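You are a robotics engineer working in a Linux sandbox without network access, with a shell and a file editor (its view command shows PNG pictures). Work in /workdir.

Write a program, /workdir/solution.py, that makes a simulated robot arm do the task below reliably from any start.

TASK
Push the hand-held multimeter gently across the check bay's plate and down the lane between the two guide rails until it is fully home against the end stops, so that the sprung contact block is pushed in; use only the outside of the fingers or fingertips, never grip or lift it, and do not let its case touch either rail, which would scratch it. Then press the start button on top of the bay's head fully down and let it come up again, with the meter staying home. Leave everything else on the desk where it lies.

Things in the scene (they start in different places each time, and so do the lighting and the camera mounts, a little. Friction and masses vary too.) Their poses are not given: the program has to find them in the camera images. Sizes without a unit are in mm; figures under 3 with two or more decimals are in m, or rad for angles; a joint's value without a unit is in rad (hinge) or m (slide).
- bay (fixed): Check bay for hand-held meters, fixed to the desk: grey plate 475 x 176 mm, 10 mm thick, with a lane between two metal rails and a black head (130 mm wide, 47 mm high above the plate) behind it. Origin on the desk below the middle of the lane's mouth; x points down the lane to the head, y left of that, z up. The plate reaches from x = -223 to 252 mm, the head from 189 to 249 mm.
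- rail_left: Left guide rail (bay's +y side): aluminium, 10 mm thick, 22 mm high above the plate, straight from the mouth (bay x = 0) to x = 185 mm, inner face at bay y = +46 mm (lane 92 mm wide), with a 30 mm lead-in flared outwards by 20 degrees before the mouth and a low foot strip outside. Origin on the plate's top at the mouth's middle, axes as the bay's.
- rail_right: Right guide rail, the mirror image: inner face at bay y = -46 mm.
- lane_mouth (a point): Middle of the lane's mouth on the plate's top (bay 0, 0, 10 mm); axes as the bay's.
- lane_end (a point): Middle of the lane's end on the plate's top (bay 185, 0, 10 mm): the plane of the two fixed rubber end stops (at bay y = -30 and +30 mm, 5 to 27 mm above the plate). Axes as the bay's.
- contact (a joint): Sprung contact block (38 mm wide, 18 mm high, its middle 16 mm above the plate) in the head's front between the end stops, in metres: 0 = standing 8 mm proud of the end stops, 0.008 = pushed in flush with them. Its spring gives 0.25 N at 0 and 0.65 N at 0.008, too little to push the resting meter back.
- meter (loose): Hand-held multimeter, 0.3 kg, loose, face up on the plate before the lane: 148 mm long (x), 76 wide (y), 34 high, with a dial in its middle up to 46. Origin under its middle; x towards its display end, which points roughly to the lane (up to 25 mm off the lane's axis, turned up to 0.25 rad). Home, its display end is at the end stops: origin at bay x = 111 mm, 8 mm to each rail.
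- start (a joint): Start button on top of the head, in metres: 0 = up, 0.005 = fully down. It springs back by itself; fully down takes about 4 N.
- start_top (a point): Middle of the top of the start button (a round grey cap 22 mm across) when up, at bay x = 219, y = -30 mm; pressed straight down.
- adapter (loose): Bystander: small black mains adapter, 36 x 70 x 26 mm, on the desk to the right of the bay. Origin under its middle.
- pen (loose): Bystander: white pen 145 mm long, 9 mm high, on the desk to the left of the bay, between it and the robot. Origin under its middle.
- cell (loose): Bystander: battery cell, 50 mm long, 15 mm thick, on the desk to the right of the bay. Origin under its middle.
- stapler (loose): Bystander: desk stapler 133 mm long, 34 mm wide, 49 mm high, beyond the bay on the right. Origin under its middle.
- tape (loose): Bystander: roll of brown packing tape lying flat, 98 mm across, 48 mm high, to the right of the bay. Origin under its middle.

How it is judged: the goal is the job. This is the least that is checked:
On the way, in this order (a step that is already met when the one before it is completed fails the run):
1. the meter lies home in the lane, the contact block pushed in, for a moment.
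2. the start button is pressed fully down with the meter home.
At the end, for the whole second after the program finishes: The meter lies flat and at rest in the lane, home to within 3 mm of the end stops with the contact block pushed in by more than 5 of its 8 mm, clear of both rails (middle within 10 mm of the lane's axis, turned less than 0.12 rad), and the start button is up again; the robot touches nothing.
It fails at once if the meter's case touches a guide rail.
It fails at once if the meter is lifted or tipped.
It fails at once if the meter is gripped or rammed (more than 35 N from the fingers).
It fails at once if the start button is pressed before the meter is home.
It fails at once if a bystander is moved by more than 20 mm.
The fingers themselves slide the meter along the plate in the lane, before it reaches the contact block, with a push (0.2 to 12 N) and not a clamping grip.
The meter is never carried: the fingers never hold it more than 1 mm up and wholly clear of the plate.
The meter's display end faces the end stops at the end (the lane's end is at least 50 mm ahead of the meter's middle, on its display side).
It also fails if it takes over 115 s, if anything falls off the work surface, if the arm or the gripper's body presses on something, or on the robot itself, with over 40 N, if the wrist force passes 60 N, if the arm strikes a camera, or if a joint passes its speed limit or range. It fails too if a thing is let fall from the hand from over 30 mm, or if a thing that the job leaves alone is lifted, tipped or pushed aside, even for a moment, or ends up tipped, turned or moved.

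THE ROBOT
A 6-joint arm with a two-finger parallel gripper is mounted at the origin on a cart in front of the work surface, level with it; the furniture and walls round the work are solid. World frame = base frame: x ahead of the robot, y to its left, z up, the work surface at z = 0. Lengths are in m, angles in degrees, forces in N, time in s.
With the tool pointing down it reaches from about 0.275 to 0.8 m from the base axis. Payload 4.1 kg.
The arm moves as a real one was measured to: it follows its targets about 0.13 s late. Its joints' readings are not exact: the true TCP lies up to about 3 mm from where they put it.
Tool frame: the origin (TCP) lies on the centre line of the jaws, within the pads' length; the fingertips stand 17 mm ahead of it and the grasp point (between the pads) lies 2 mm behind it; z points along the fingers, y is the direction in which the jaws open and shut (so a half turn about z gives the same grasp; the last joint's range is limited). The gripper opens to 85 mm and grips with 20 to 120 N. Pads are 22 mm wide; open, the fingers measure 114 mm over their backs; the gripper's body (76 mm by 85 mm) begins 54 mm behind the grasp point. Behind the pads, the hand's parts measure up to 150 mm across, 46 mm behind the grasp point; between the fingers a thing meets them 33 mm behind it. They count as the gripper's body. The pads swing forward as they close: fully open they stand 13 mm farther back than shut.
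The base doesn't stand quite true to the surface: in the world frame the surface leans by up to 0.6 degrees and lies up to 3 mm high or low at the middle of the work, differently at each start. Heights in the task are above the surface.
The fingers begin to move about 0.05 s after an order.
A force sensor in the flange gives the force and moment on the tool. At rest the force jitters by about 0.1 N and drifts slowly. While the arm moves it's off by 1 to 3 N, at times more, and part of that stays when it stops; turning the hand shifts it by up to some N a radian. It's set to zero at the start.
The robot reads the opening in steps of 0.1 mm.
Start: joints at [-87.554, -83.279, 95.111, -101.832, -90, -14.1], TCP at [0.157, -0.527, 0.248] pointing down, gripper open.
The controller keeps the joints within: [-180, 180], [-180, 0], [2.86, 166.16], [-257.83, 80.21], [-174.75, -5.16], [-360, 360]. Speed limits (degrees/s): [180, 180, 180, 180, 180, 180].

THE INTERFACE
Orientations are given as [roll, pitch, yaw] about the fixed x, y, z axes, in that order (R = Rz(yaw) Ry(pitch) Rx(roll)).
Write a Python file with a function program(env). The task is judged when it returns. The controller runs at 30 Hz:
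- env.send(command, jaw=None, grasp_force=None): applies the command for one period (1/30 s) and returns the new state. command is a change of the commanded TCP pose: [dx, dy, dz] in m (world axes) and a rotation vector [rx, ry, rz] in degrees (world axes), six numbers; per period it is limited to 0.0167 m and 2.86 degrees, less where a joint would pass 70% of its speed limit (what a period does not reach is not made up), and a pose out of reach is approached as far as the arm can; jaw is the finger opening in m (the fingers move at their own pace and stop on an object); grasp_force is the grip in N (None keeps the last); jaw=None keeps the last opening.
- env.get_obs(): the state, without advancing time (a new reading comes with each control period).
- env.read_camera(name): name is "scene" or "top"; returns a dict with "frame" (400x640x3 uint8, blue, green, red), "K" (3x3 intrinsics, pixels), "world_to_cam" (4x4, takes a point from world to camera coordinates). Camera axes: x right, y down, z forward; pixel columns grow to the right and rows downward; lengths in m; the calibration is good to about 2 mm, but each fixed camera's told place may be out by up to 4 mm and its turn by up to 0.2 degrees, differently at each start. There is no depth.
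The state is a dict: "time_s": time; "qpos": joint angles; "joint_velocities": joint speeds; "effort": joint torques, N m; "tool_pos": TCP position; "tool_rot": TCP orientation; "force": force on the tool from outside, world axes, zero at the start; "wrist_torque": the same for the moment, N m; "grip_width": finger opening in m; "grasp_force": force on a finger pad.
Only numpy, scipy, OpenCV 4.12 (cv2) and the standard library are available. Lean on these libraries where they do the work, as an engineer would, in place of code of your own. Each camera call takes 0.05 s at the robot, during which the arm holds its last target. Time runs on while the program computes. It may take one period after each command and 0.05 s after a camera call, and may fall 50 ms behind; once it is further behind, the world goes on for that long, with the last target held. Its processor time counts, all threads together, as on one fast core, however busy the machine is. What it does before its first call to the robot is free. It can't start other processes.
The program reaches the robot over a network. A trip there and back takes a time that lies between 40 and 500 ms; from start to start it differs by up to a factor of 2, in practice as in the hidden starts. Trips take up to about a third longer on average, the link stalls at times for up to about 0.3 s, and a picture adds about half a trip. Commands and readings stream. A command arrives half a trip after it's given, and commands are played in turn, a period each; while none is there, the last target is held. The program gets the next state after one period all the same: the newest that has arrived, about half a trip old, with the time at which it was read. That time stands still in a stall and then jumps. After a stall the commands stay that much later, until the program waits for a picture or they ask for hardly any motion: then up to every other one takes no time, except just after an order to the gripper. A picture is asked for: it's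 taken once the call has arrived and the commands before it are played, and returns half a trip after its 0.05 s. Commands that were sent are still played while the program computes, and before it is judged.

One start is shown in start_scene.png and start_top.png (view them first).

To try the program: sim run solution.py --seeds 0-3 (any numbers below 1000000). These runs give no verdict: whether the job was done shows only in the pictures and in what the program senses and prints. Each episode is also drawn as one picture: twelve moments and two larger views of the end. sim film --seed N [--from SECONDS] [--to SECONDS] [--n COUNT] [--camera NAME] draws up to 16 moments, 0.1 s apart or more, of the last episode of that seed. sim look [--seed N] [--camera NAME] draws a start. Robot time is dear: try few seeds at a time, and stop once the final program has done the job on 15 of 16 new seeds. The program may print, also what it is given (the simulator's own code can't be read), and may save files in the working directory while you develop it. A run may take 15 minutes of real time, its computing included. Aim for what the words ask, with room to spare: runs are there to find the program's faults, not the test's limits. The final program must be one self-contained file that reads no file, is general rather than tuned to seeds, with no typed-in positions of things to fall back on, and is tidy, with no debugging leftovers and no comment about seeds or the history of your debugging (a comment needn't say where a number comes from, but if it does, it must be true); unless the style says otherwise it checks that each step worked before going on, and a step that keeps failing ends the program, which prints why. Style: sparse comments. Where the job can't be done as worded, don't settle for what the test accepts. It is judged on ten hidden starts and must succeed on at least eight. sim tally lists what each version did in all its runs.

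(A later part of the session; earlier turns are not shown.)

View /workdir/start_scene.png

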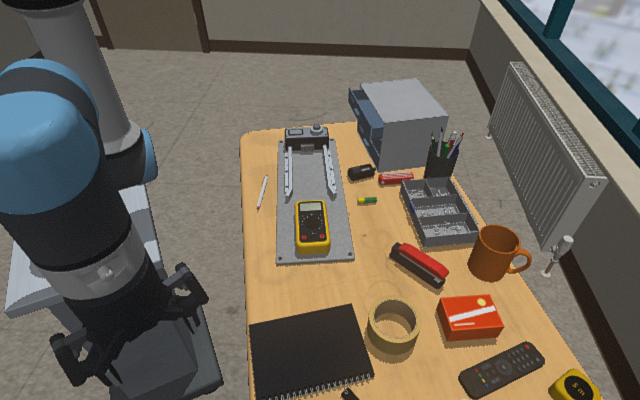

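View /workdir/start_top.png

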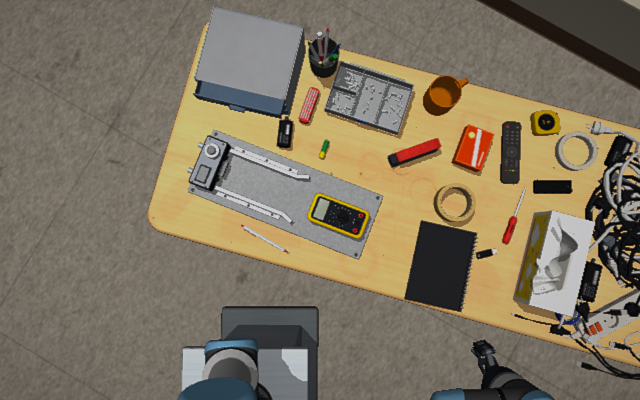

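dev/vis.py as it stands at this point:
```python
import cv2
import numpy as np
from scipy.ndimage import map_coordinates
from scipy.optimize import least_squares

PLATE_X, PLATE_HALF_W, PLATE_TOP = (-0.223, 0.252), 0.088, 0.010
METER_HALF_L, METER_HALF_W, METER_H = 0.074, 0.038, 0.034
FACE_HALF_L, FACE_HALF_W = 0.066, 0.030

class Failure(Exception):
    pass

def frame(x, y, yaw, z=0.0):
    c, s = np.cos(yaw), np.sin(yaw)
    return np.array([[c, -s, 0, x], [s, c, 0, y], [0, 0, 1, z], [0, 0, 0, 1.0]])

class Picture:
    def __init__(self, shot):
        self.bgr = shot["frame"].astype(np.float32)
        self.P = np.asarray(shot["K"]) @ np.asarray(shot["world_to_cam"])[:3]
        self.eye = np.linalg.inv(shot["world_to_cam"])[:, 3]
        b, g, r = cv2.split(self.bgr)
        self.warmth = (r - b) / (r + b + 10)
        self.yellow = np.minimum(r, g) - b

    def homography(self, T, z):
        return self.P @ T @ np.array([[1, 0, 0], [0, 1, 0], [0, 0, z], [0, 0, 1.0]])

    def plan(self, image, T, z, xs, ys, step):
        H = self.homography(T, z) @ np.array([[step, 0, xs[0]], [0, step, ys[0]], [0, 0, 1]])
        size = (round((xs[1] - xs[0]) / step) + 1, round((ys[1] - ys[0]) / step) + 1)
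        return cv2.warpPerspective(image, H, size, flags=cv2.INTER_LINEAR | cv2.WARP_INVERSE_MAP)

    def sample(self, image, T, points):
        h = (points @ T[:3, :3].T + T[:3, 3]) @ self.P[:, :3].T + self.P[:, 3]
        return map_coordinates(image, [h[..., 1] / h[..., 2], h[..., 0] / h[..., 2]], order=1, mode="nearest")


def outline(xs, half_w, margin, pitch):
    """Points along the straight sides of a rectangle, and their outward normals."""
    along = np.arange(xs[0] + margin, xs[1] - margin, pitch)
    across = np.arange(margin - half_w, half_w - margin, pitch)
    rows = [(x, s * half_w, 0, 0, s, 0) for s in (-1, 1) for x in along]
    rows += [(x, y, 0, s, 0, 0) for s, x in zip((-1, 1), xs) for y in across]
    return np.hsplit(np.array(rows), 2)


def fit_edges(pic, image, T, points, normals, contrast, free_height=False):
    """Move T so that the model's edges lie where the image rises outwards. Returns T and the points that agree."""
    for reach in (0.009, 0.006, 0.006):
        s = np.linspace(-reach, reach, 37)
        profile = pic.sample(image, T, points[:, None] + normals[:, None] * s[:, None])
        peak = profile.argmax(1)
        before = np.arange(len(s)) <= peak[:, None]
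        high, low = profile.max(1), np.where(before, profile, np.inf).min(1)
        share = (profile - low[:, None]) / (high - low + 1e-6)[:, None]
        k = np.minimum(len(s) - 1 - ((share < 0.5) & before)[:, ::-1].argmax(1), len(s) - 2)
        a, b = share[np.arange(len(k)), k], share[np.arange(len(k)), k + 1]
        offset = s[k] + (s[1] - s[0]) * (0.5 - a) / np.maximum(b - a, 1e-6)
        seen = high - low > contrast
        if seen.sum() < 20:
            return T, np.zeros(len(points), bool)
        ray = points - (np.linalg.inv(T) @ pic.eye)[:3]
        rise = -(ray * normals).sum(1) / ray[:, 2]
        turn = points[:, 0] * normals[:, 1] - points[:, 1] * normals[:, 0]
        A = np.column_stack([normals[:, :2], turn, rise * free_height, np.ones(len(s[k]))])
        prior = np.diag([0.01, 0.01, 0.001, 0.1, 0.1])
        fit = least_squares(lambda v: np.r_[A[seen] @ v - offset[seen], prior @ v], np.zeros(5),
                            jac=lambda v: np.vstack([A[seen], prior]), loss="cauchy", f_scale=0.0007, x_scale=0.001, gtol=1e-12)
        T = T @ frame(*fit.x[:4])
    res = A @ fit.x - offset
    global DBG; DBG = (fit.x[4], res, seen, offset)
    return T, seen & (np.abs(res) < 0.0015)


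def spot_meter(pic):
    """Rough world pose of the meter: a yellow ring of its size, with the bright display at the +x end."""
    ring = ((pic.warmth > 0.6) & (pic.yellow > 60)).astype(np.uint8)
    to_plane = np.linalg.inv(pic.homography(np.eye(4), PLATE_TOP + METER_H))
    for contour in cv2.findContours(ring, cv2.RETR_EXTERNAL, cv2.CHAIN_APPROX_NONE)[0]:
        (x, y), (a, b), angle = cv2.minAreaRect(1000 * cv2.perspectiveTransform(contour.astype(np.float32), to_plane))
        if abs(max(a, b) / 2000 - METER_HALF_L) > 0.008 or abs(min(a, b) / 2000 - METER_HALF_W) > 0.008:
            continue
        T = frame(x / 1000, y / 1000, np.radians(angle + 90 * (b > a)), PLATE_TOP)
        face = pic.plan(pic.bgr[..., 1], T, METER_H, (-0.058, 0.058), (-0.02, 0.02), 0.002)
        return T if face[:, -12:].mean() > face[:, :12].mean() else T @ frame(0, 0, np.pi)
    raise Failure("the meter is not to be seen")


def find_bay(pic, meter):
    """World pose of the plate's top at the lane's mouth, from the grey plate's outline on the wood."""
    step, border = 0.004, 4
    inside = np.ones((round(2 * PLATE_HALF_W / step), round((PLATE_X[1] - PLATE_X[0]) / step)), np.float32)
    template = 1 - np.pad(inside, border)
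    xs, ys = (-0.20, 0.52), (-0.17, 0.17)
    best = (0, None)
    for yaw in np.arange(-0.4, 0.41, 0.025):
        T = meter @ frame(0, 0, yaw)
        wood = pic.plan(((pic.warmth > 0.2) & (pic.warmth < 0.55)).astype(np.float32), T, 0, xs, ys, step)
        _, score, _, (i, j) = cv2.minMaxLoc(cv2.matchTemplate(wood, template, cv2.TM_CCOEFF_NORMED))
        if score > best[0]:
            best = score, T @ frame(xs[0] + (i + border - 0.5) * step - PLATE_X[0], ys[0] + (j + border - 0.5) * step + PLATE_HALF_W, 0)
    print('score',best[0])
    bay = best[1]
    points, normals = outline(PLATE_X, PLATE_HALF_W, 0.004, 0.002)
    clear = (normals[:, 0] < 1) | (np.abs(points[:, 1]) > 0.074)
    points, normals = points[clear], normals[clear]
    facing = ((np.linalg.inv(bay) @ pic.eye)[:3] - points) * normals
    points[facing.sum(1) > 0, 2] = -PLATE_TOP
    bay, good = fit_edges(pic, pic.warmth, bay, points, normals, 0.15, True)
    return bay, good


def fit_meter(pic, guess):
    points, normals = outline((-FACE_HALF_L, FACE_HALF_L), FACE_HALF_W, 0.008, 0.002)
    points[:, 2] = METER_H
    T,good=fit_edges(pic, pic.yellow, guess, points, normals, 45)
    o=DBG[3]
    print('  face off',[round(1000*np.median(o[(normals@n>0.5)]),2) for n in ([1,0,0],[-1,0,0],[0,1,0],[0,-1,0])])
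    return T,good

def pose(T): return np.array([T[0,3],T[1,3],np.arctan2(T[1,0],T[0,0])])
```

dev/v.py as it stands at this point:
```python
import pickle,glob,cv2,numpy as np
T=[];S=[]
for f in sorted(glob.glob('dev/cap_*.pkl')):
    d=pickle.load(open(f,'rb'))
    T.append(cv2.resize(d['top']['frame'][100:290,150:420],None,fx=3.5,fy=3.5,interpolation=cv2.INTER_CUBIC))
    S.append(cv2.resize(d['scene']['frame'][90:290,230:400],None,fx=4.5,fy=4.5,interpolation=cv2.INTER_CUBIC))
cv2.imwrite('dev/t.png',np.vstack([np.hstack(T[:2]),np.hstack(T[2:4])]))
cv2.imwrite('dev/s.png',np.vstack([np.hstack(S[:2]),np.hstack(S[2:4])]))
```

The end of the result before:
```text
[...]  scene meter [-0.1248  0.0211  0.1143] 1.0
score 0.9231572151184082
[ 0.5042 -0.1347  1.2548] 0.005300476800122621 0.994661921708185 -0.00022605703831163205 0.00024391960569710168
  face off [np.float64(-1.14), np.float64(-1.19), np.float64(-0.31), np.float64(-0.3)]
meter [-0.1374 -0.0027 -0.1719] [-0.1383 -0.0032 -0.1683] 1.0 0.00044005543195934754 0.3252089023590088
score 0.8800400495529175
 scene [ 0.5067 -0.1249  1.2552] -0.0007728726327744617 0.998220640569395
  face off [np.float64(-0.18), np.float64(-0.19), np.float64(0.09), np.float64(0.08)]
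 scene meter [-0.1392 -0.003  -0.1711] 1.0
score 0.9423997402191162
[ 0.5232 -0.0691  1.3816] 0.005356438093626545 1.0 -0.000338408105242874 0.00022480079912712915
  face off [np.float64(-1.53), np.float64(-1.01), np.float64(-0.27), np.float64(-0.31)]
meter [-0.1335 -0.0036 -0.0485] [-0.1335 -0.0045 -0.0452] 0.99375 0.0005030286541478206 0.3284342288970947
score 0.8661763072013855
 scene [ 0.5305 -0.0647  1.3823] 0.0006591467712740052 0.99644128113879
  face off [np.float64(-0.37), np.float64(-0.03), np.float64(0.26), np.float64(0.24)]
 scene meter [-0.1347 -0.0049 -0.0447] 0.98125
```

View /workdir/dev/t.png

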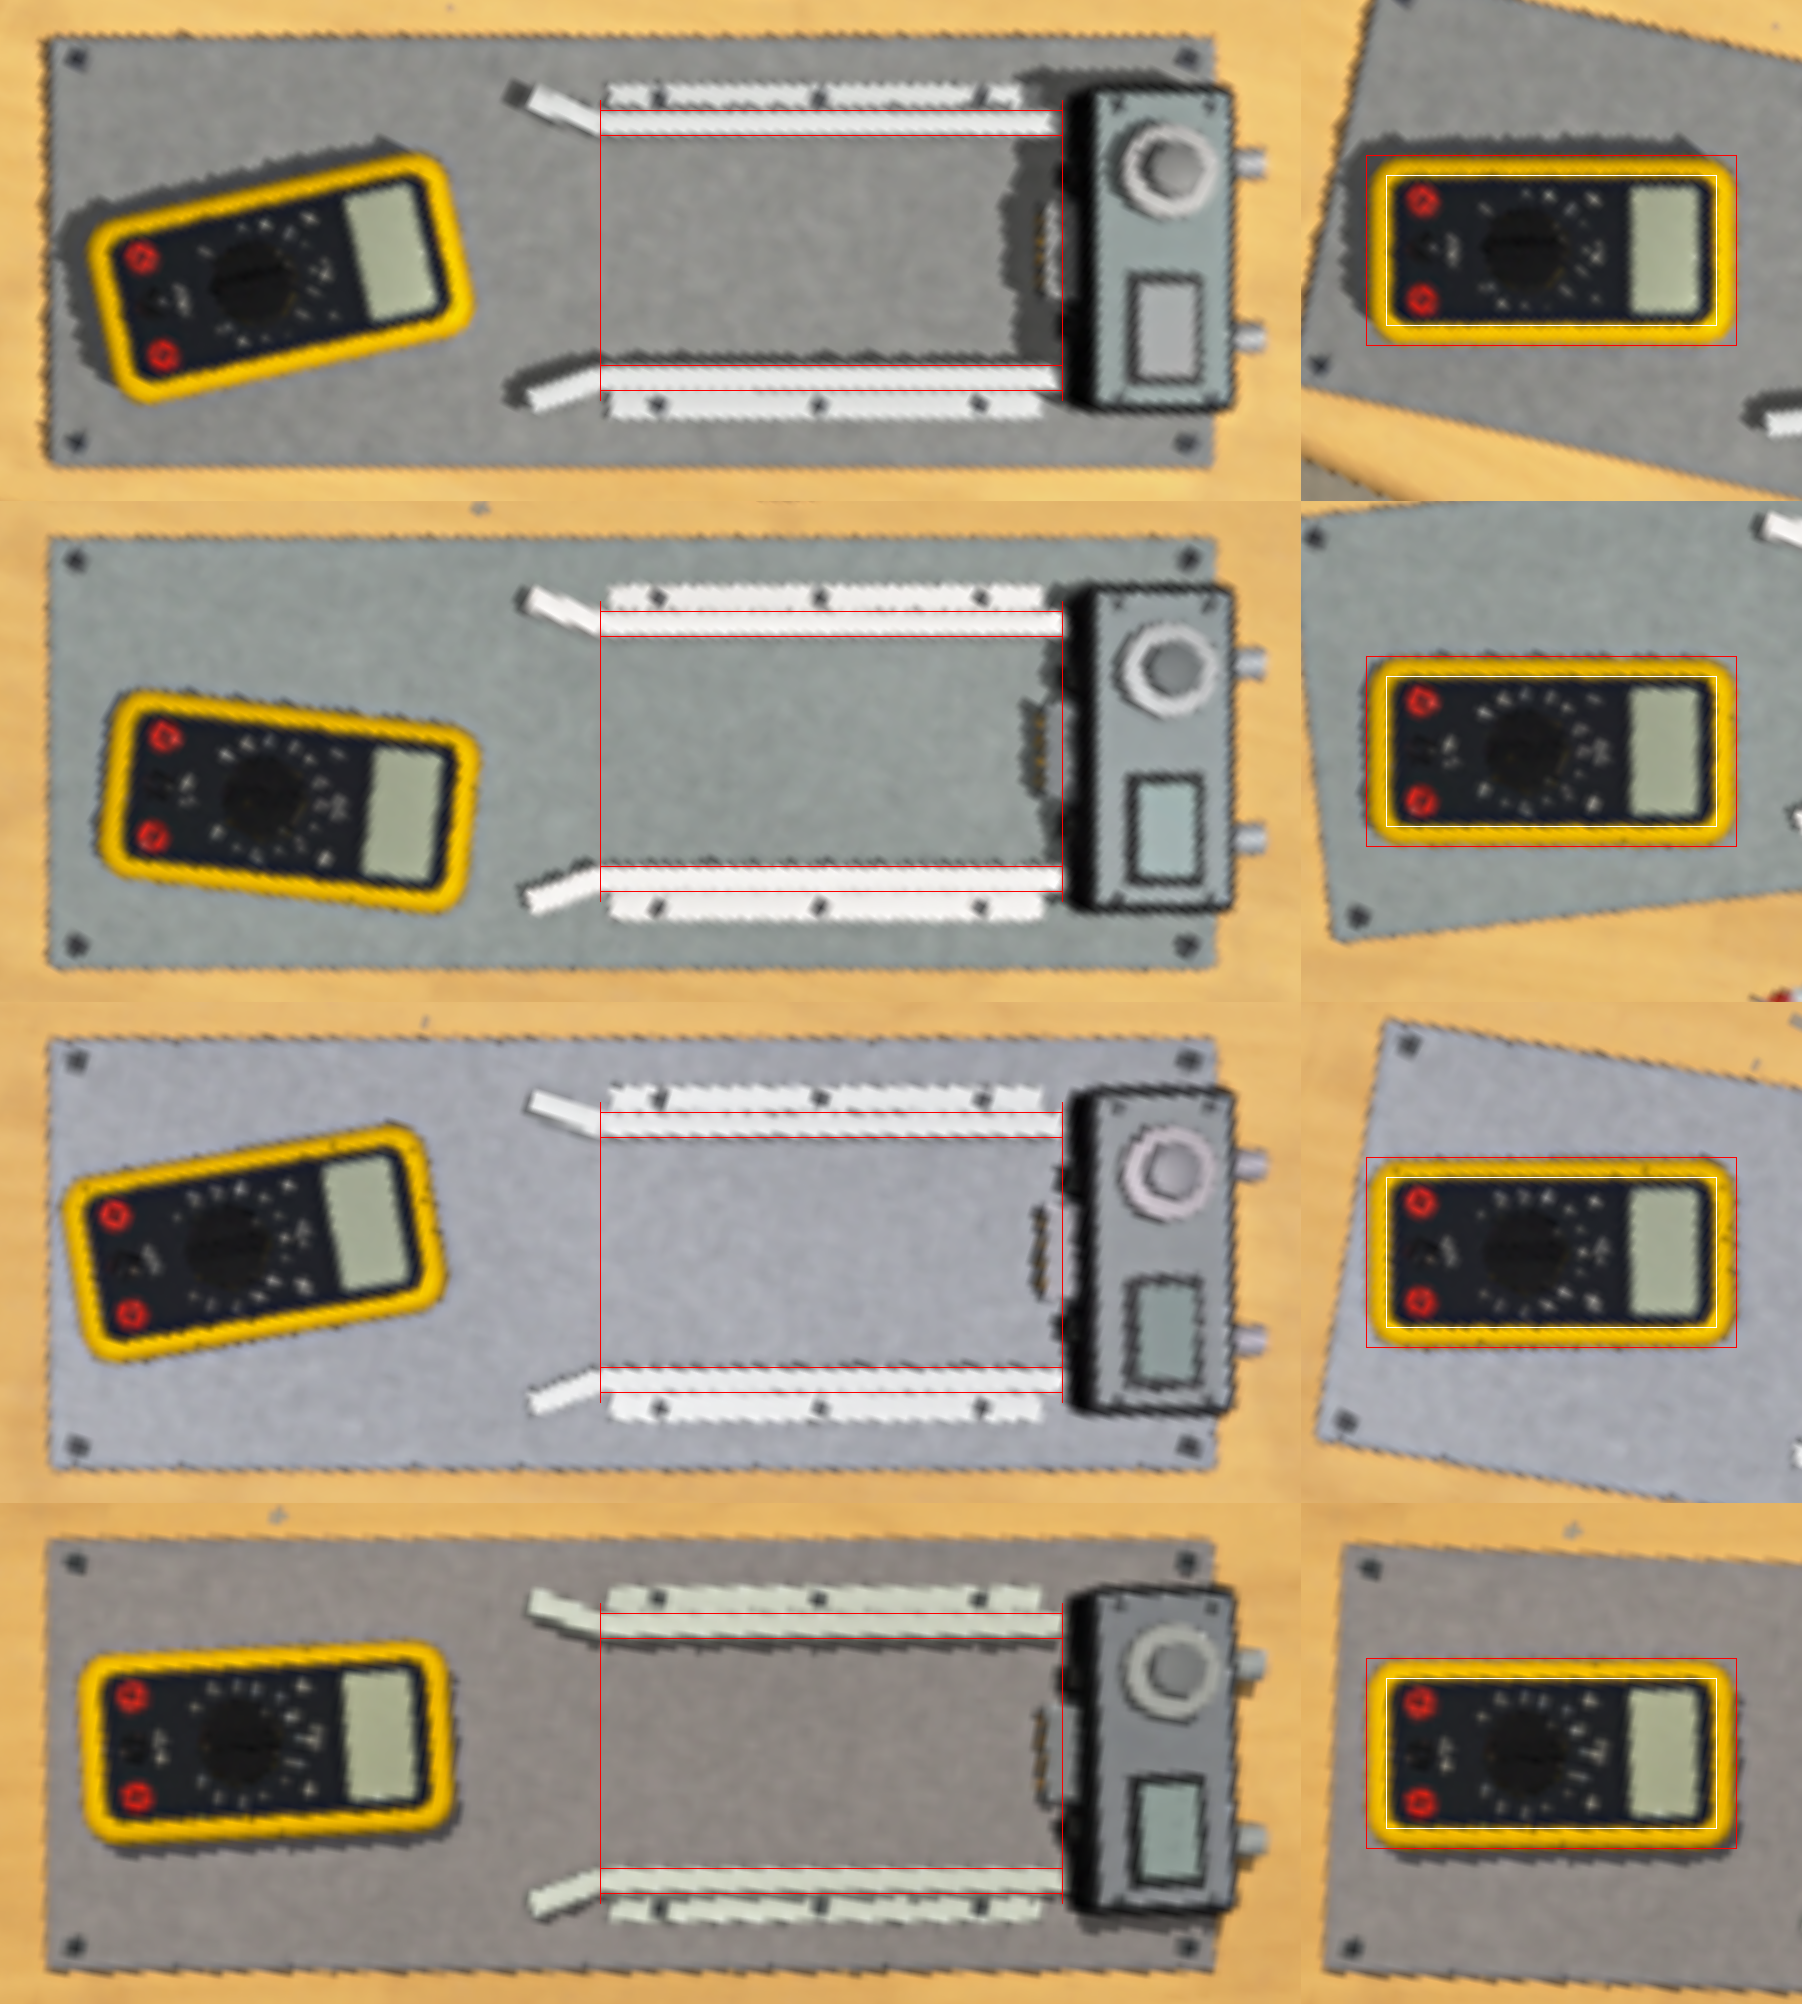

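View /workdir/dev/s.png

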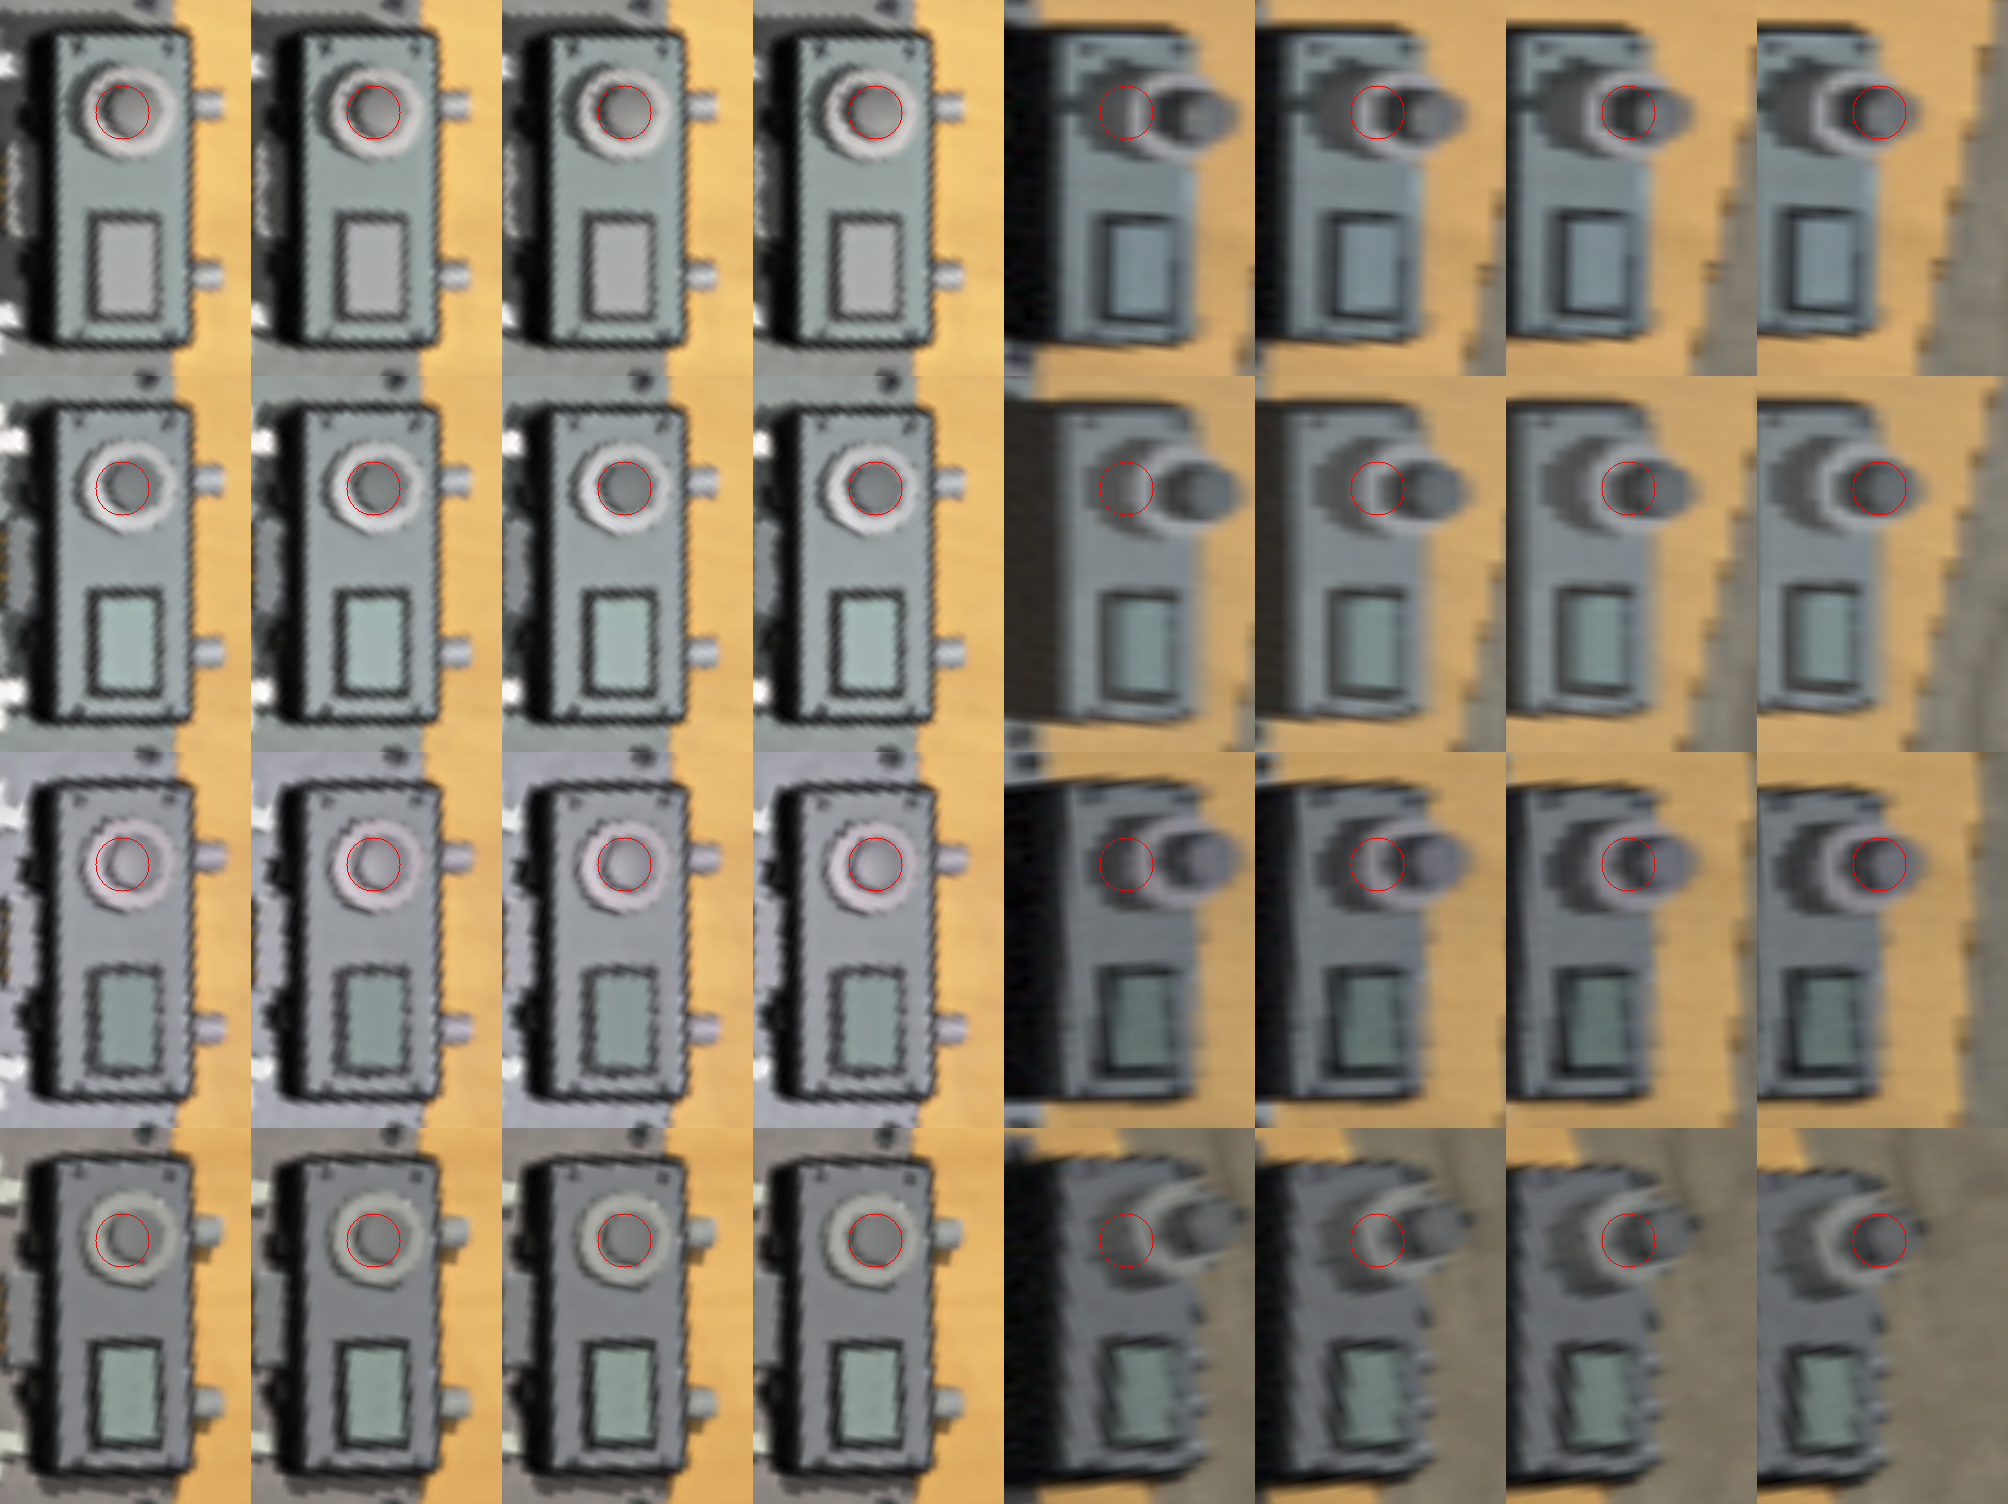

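```bash
cd /workdir; cat > solution.py <<'E'
"""Square the multimeter up from the side, push it home down the lane, press the start button.

Poses are 4x4 matrices. The bay frame has its origin on the plate's top at the lane's mouth.
"""
import cv2
import numpy as np
from scipy.ndimage import map_coordinates
from scipy.optimize import least_squares
from scipy.spatial.transform import Rotation

RATE = 30

PLATE_X, PLATE_HALF_W, PLATE_TOP = (-0.223, 0.252), 0.088, 0.010
LANE_HALF_W, LEAD_IN_X, HOME_X = 0.046, -0.029, 0.111
BUTTON, BUTTON_TRAVEL = np.array([0.219, -0.030, 0.066]), 0.005
METER_HALF_L, METER_HALF_W, METER_H = 0.074, 0.038, 0.034
FACE_HALF_L, FACE_HALF_W = 0.065, 0.030

TIP_AHEAD, TIP_SWING, PAD_HALF_W, PAD_THICKNESS = 0.017, 0.013, 0.011, 0.007
JAW_OPEN, JAW_REAR = 0.085, 0.034
LEAN = np.radians(30)  # keeps the hand out of the top camera's view of the meter
PUSH_Z, HOVER_Z, TRAVEL_Z = 0.014, 0.060, 0.120
STAND_OFF = 0.016
PUSH_SPEED = 0.030
BUMP_FORCE, SEAT_FORCE, PRESS_FORCE = 15.0, 4.0, 7.0
CENTRED, SQUARE = 0.0035, 0.02


class Failure(Exception):
    pass


def frame(x=0.0, y=0.0, yaw=0.0, z=0.0):
    c, s = np.cos(yaw), np.sin(yaw)
    return np.array([[c, -s, 0, x], [s, c, 0, y], [0, 0, 1, z], [0, 0, 0, 1.0]])


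def planar(T):
    return np.array([T[0, 3], T[1, 3], np.arctan2(T[1, 0], T[0, 0])])


class Picture:
    def __init__(self, shot):
        self.P = np.asarray(shot["K"]) @ np.asarray(shot["world_to_cam"])[:3]
        self.eye = np.linalg.inv(shot["world_to_cam"])[:, 3]
        blue, self.green, red = cv2.split(shot["frame"].astype(np.float32))
        self.warmth = (red - blue) / (red + blue + 10)
        self.yellow = np.minimum(red, self.green) - blue
        self.case = ((self.warmth > 0.6) & (self.yellow > 40)).astype(np.float32)
        self.wood = ((self.warmth > 0.2) & (self.warmth < 0.55)).astype(np.float32)

    def homography(self, T):
        return (self.P @ T)[:, [0, 1, 3]]

    def plan(self, image, T, half_size, step):
        """The image as seen square on to T's xy plane, centred on T's origin."""
        nx, ny = (round(h / step) for h in half_size)
        H = self.homography(T) @ np.array([[step, 0, -nx * step], [0, step, -ny * step], [0, 0, 1]])
        return cv2.warpPerspective(image, H, (2 * nx + 1, 2 * ny + 1), flags=cv2.INTER_LINEAR | cv2.WARP_INVERSE_MAP)

    def sample(self, image, T, points):
        M = self.P @ T
        u, v, w = np.moveaxis(points @ M[:, :3].T + M[:, 3], -1, 0)
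        return map_coordinates(image, [v / w, u / w], order=1, mode="nearest")

    def match(self, image, template, T, half_size, step, turn):
        """The pose in T's plane, turned at most `turn` from T, at which the template's middle fits best."""
        found = []
        for yaw in np.arange(-turn, turn + 1e-6, 0.025):
            turned = T @ frame(yaw=yaw)
            scores = cv2.matchTemplate(self.plan(image, turned, half_size, step), template, cv2.TM_CCORR)
            _, score, _, at = cv2.minMaxLoc(scores)
            found.append((score, turned @ frame(*step * (at - (np.array(scores.shape[::-1]) - 1) / 2))))
        return max(found, key=lambda f: f[0])[1]


def rimmed(half_l, half_w, rim, step):
    """Template of a dark rectangle in a bright rim."""
    inside = np.pad(np.ones((round(2 * half_w / step), round(2 * half_l / step)), np.float32), round(rim / step))
    return inside.mean() - inside


def outline(xs, half_w, margin, pitch=0.002):
    """Points along the straight sides of a rectangle, and their outward normals."""
    along = np.arange(xs[0] + margin, xs[1] - margin, pitch)
    across = np.arange(margin - half_w, half_w - margin, pitch)
    rows = [(x, s * half_w, 0, 0, s, 0) for s in (-1, 1) for x in along]
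    rows += [(x, y, 0, s, 0, 0) for s, x in zip((-1, 1), xs) for y in across]
    return np.hsplit(np.array(rows), 2)


def edge_offsets(pic, image, T, points, normals, reach):
    """How far out along each normal the image rises halfway to its peak, and the size of that rise."""
    s = np.linspace(-reach, reach, 37)
    profile = pic.sample(image, T, points[:, None] + normals[:, None] * s[:, None])
    before = np.arange(len(s)) <= profile.argmax(1)[:, None]
    high, low = profile.max(1), np.where(before, profile, np.inf).min(1)
    excess = profile - (high + low)[:, None] / 2
    k = np.minimum(len(s) - 1 - ((excess < 0) & before)[:, ::-1].argmax(1), len(s) - 2)
    a, b = np.take_along_axis(excess, np.column_stack([k, k + 1]), 1).T
    return s[k] - (s[1] - s[0]) * np.clip(a / np.maximum(b - a, 1e-6), -1, 0), high - low


def fit_edges(pic, image, T, points, normals, contrast, free_height=False):
    """Refine T so that the model's edges lie on the image's. Also returns which points agree."""
    turn = np.cross(points, normals)[:, 2]
    prior = np.diag([0.01, 0.01, 0.001, 0.1, 2.0])
    for reach in (0.009, 0.006, 0.006):
        offset, rise = edge_offsets(pic, image, T, points, normals, reach)
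        seen = rise > contrast
        ray = points - (np.linalg.inv(T) @ pic.eye)[:3]
        parallax = -(ray * normals).sum(1) / ray[:, 2]
        # Unknowns: x, y, yaw, height, and a bias common to all edges.
        A = np.column_stack([normals[:, :2], turn, parallax * free_height, np.ones(len(points))])
        J, target = np.vstack([A[seen], prior]), np.r_[offset[seen], np.zeros(5)]
        change = least_squares(lambda v: J @ v - target, np.zeros(5), jac=lambda v: J.copy(),
                               loss="cauchy", f_scale=0.0007, x_scale=0.001, gtol=1e-12).x
        T = T @ frame(*change[:4])
    return T, seen & (np.abs(A @ change - offset) < 0.0015)


def spot_meter(pic):
    """Rough world pose of the meter: a yellow ring of its size, with the bright display at the +x end."""
    to_plane = np.linalg.inv(pic.homography(frame(z=PLATE_TOP + METER_H)))
    for contour in cv2.findContours(pic.case.astype(np.uint8), cv2.RETR_EXTERNAL, cv2.CHAIN_APPROX_NONE)[0]:
        millimetres = 1000 * cv2.perspectiveTransform(contour.astype(np.float32), to_plane)
        (x, y), (a, b), angle = cv2.minAreaRect(millimetres)
        if np.allclose(np.sort([a, b]) / 2000, [METER_HALF_W, METER_HALF_L], atol=0.008):
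            T = frame(x / 1000, y / 1000, np.radians(angle + 90 * (b > a)), PLATE_TOP)
            face = pic.plan(pic.green, T @ frame(z=METER_H), (0.058, 0.02), 0.002)
            return T if face[:, -12:].mean() > face[:, :12].mean() else T @ frame(yaw=np.pi)
    raise Failure("the meter is not to be seen")


def find_bay(pic, meter):
    """World pose of the bay, from the outline on the wood of the grey plate that the meter lies on."""
    half_l, middle = np.ptp(PLATE_X) / 2, np.mean(PLATE_X)
    template = rimmed(half_l, PLATE_HALF_W, 0.016, 0.004)
    plate = pic.match(pic.wood, template, meter @ frame(0.15), (0.34, 0.22), 0.004, 0.35)
    bay = plate @ frame(-middle)
    points, normals = outline(PLATE_X, PLATE_HALF_W, 0.004)
    beside_head = (normals[:, 0] < 1) | (np.abs(points[:, 1]) > 0.074)
    points, normals = points[beside_head], normals[beside_head]
    faces_camera = (((np.linalg.inv(bay) @ pic.eye)[:3] - points) * normals).sum(1) > 0
    points[faces_camera, 2] = -PLATE_TOP
    bay, good = fit_edges(pic, pic.warmth, bay, points, normals, 0.15, free_height=True)
    if good.mean() < 0.7:
        raise Failure("the bay's plate is not to be seen")
    return bay


def track_meter(pic, bay, guess):
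    """The meter's x, y and yaw in the bay, from the edge of its dark face, or None if too much is hidden."""
    template = rimmed(FACE_HALF_L, FACE_HALF_W, 0.008, 0.002)
    face = pic.match(pic.case, template, bay @ frame(*guess, METER_H), (0.11, 0.09), 0.002, 0.3)
    points, normals = outline((-FACE_HALF_L, FACE_HALF_L), FACE_HALF_W, 0.008)
    face, good = fit_edges(pic, pic.yellow, face, points, normals, 35)
    on_side = normals[:, 1] != 0
    if (good & on_side).sum() < 45 or (good & ~on_side).sum() < 12 or points[good & on_side, 0].std() < 0.025:
        return None
    return planar(np.linalg.inv(bay) @ face)


class Arm:
    def __init__(self, env):
        self.env = env
        self.obs = env.get_obs()
        self.pos = np.array(self.obs["tool_pos"])
        self.rot = Rotation.from_euler("xyz", self.obs["tool_rot"], degrees=True)
        self.jaw = JAW_OPEN

    def send(self, pos, rot):
        turn = (rot * self.rot.inv()).as_rotvec(degrees=True)
        self.obs = self.env.send(np.r_[pos - self.pos, turn], jaw=self.jaw)
        self.pos, self.rot = pos, rot

    def hold(self, periods):
        """Stand still; returns the mean force."""
        forces = []
        for _ in range(periods):
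            self.send(self.pos, self.rot)
            forces.append(self.obs["force"])
        return np.mean(forces, axis=0)

    def settle(self):
        for _ in range(3 * RATE):
            self.hold(1)
            there = np.linalg.norm(self.obs["tool_pos"] - self.pos) < 0.0006
            if there and abs(self.obs["grip_width"] - self.jaw) < 0.003:
                return
        raise Failure("the hand does not get to its target")

    def move(self, T, speed, guarded=False):
        start, rot = self.pos, self.rot
        shift = T[:3, 3] - start
        turn = (Rotation.from_matrix(T[:3, :3]) * rot.inv()).as_rotvec()
        duration = max(np.linalg.norm(shift) / speed, np.linalg.norm(turn) / 0.8, 0.25)
        rest = np.array(self.obs["force"])
        for t in np.linspace(0, 1, int(duration * RATE) + 2)[1:]:
            s = (1 - np.cos(np.pi * t)) / 2
            self.send(start + s * shift, Rotation.from_rotvec(s * turn) * rot)
            if guarded and np.linalg.norm(self.obs["force"] - rest) > BUMP_FORCE:
                self.send(np.array(self.obs["tool_pos"]), self.rot)
                raise Failure("the fingers met something unexpected")

    def creep(self, direction, distance, force, rest, speed, lead):
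        """Advance until `force` resists, never more than `lead` ahead of the readings, however late they are."""
        start, read_start = self.pos, np.array(self.obs["tool_pos"])
        for _ in range(15 * RATE):
            if (rest - self.obs["force"]) @ direction > force:
                return True
            sent, done = (self.pos - start) @ direction, (self.obs["tool_pos"] - read_start) @ direction
            if done > distance:
                break
            self.send(self.pos + direction * np.clip(done + lead - sent, 0, speed / RATE), self.rot)
        return False


class Job:
    def __init__(self, env):
        self.env = env
        self.arm = Arm(env)

    def survey(self):
        """Find the bay in each camera; the meter is always measured against the bay in the same camera."""
        pictures = {name: Picture(self.env.read_camera(name)) for name in ("top", "scene")}
        meter = spot_meter(pictures["top"])
        self.seen_bay = {name: find_bay(pic, meter) for name, pic in pictures.items()}
        top, scene = self.seen_bay["top"], self.seen_bay["scene"]
        disagreement = planar(np.linalg.inv(top) @ scene)
        if np.any(np.abs(disagreement) > 0.025):
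            raise Failure("the cameras disagree on where the bay is")
        self.bay = frame(*planar(top @ frame(*disagreement / 2)), PLATE_TOP)
        self.meter = track_meter(pictures["top"], top, planar(np.linalg.inv(top) @ meter))
        if self.meter is None:
            raise Failure("the meter's face is not to be seen")

    def look(self, cameras, shift=(0, 0, 0)):
        self.arm.hold(7)
        for name in cameras * 2:
            meter = track_meter(Picture(self.env.read_camera(name)), self.seen_bay[name], self.meter + shift)
            if meter is not None:
                self.meter = meter
                return meter
        raise Failure("lost sight of the meter")

    def go(self, x, y, z, heading, lean=0.0, speed=0.2, guarded=False):
        """Put the point between the fingertips at x, y, z in the bay, the pads' edges facing along `heading`."""
        tool = np.eye(4)
        tool[:3, :3] = Rotation.from_euler("y", np.pi - lean).as_matrix()
        tip = TIP_AHEAD - TIP_SWING * (self.arm.jaw / JAW_OPEN) ** 2
        self.arm.move(self.bay @ frame(x, y, heading, z) @ tool @ frame(z=-tip), speed, guarded)

    def push_from_side(self):
        """Push a long side with both fingers spread until the meter is square and has reached the lane's axis."""
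        x, y, yaw = self.meter
        side = 1 if y + METER_HALF_L * yaw > 0 else -1
        heading, span = np.pi / 2, JAW_OPEN / 2 + PAD_THICKNESS
        flush = METER_HALF_W + PAD_HALF_W

        def touching(y, yaw):
            return side * y + flush + span * abs(yaw)

        out = touching(y, yaw) + STAND_OFF
        self.arm.jaw = JAW_OPEN
        self.go(x, side * out, HOVER_Z, heading)
        self.arm.settle()
        self.go(x, side * out, PUSH_Z, heading, speed=0.05, guarded=True)
        reach = min(flush + CENTRED, touching(y, yaw))
        for _ in range(10):
            before = touching(y, yaw)
            self.go(x, side * reach, PUSH_Z, heading, speed=PUSH_SPEED, guarded=True)
            _, y, yaw = self.look(("scene", "top"))
            moved = before - touching(y, yaw) > 0.0012
            if moved and side * y < CENTRED / 2 and abs(yaw) < SQUARE:
                break
            reach -= max(side * y, 2 * span * abs(yaw), 0.002 if moved else 0.004)
        else:
            raise Failure("the meter does not square up against the fingers")
        self.go(x, side * (reach + 0.008), PUSH_Z, heading, speed=0.05)
        self.go(x, side * (reach + 0.010), HOVER_Z, heading, speed=0.1)
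        # The contact shows where the fingers really are across the bay.
        self.bay = self.bay @ frame(y=side * (reach - touching(y, yaw)))

    def line_up(self):
        for _ in range(4):
            self.push_from_side()
            if abs(self.meter[1]) < CENTRED:
                return
        raise Failure("the meter does not line up with the lane")

    def check_clearance(self):
        x, y, yaw = self.meter
        if abs(y) + METER_HALF_L * abs(yaw) + METER_HALF_W > LANE_HALF_W - 0.002 and x + METER_HALF_L > LEAD_IN_X:
            raise Failure("the meter is getting too near a rail")

    def push_down_lane(self):
        """Push the rear end with both fingertips, steering after each look, to just short of the end stops."""
        x, y, yaw = self.meter
        behind = METER_HALF_L + PAD_HALF_W * np.cos(LEAN)
        hand = frame(x, y, yaw) @ frame(-behind - STAND_OFF)
        self.arm.jaw = JAW_REAR
        self.go(*hand[:2, 3], HOVER_Z, yaw, LEAN)
        self.arm.settle()
        self.go(*hand[:2, 3], PUSH_Z, yaw, LEAN, speed=0.05, guarded=True)
        hand = hand @ frame(STAND_OFF)
        goal, step = HOME_X - 0.003, 0.012
        for _ in range(20):
            slide = np.clip(-0.8 * y, -0.1 * step, 0.1 * step)
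            turn = np.clip(-0.7 * yaw, -0.7 * step, 0.7 * step)
            hand = frame(x + step, y + slide, turn) @ frame(-x, -y) @ hand
            self.hand = planar(hand)
            self.go(*self.hand[:2], PUSH_Z, self.hand[2], LEAN, speed=PUSH_SPEED, guarded=True)
            x, y, yaw = self.look(("top", "scene"), (step, slide, turn))
            self.check_clearance()
            if abs(x - behind - self.hand[0]) > STAND_OFF:
                raise Failure("the meter does not follow the fingers")
            if x > goal - 0.002:
                # The contact shows where the fingers really are along the bay.
                error = self.hand[0] + behind - x
                self.bay = self.bay @ frame(error)
                self.hand[0] -= error
                return
            step = min(0.020 if x < -0.06 else 0.036, goal - x)
        raise Failure("the meter does not get down the lane")

    def seat(self):
        x, y, heading = self.hand
        self.arm.settle()
        stopped = self.arm.creep(self.bay[:3, 0], 0.009, SEAT_FORCE, self.arm.hold(6), 0.002, 0.0006)
        self.go(x - 0.010, y, PUSH_Z, heading, LEAN, speed=0.02)
        self.go(x - 0.020, y, HOVER_Z, heading, LEAN, speed=0.1)
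        if not stopped:
            raise Failure("the end stops were not felt")
        self.check_home()
        self.go(x - 0.020, y, TRAVEL_Z, heading, LEAN)

    def check_home(self):
        x, _, _ = self.look(("top", "scene"))
        self.check_clearance()
        if abs(x - HOME_X) > 0.0025:
            raise Failure(f"the meter is {1000 * (HOME_X - x):.1f} mm from home")

    def press_start(self):
        x, y, z = BUTTON
        heading, down = np.pi / 2, np.array([0, 0, -1.0])
        self.arm.jaw = 0.0
        self.go(x, y, TRAVEL_Z, heading)
        self.go(x, y, z + 0.009, heading, speed=0.06, guarded=True)
        self.arm.settle()
        rest = self.arm.hold(8)
        bottomed = self.arm.creep(down, 0.024, PRESS_FORCE, rest, 0.004, 0.001)
        self.arm.hold(10)
        self.go(x, y, z + 0.009, heading, speed=0.02)
        self.go(x, y, TRAVEL_Z, heading, speed=0.1)
        if not bottomed:
            raise Failure("the start button was not felt")

    def run(self):
        self.survey()
        self.line_up()
        self.push_down_lane()
        self.seat()
        self.press_start()
        self.check_home()


def program(env):
    cv2.setNumThreads(1)
    try:
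        Job(env).run()
        print("done: the meter is home and the start button has been pressed")
    except Failure as failure:
        print(f"stopped: {failure}")
E
cat > dev/wrap.py <<'E'

import pickle as _pk
_prog=program
class _Rec:
    def __init__(s,env): s.e=env; s.log=[]; s.shots=[]; s.marks=[]
    def get_obs(s): return s.e.get_obs()
    def send(s,c,**k):
        o=s.e.send(c,**k); s.log.append((np.array(c),o)); return o
    def read_camera(s,n):
        r=s.e.read_camera(n); s.shots.append((n,len(s.log),r)); return r
def program(env):
    r=_Rec(env)
    def hook(name):
        f=getattr(Job,name)
        def g(self,*a,**k):
            b=planar(self.bay) if hasattr(self,'bay') else None
            i=len(r.log)
            try: return f(self,*a,**k)
            finally:
                r.marks.append((name,i,len(r.log),getattr(self,'bay',None)))
                t=env.get_obs()['time_s']; m=getattr(self,'meter',None)
                if m is not None:
                    ex=''
                    if name=='look': ex=r.shots[-1][0]+' tcp '+str(np.round(1000*(np.linalg.inv(self.bay)@np.r_[self.arm.pos,1])[:3],1))
                    elif b is not None: ex='bayshift '+str(np.round(1000*planar(np.linalg.inv(frame(*b))@self.bay)[:2],1))
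                    print(f"{t:5.1f} {name} m=({1000*m[0]:.1f},{1000*m[1]:.1f},{m[2]:.3f}) {ex}")
        setattr(Job,name,g)
    for n in('survey','look','push_from_side','push_down_lane','seat','press_start'): hook(n)
    try: _prog(r)
    finally:
        k=int(abs(r.shots[0][2]["world_to_cam"][0,3])*1e7); print('id',k)
        _pk.dump((r.log,r.shots,r.marks),open(f'/workdir/dev/run_{k}.pkl','wb'))
E
cat > dev/t1.py <<'E'
import sys; sys.path.insert(0,'.')
from solution import *
import pickle,glob,time
class Env:
    def __init__(s,d): s.d=d
    def get_obs(s): return dict(tool_pos=np.zeros(3),tool_rot=np.zeros(3))
    def read_camera(s,n): return s.d[n]
for f in sorted(glob.glob('dev/cap_*.pkl')):
    d=pickle.load(open(f,'rb')); j=Job(Env(d)); t=time.time(); j.survey(); t1=time.time()
    print(planar(j.bay).round(4),j.meter.round(4),track_meter(Picture(d['scene']),j.seen_bay['scene'],j.meter+[.01,.02,.1]).round(4),t1-t,time.time()-t1)
E
python3 dev/t1.py
```

```text
[ 0.5137 -0.1246  1.0822] [-0.1278  0.0112 -0.222 ] [-0.1292  0.0117 -0.2202] 1.0457983016967773 0.18426752090454102
[ 0.5338 -0.1269  1.053 ] [-0.124   0.0203  0.1128] [-0.1252  0.0209  0.1142] 0.7812762260437012 0.18243694305419922
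[ 0.5053 -0.13    1.255 ] [-0.1383 -0.0032 -0.1677] [-0.1394 -0.003  -0.1721] 0.7619006633758545 0.17842888832092285
[ 0.5268 -0.0669  1.3819] [-0.1338 -0.0045 -0.0454] [-0.135  -0.0048 -0.045 ] 0.7519922256469727 0.17976117134094238
```

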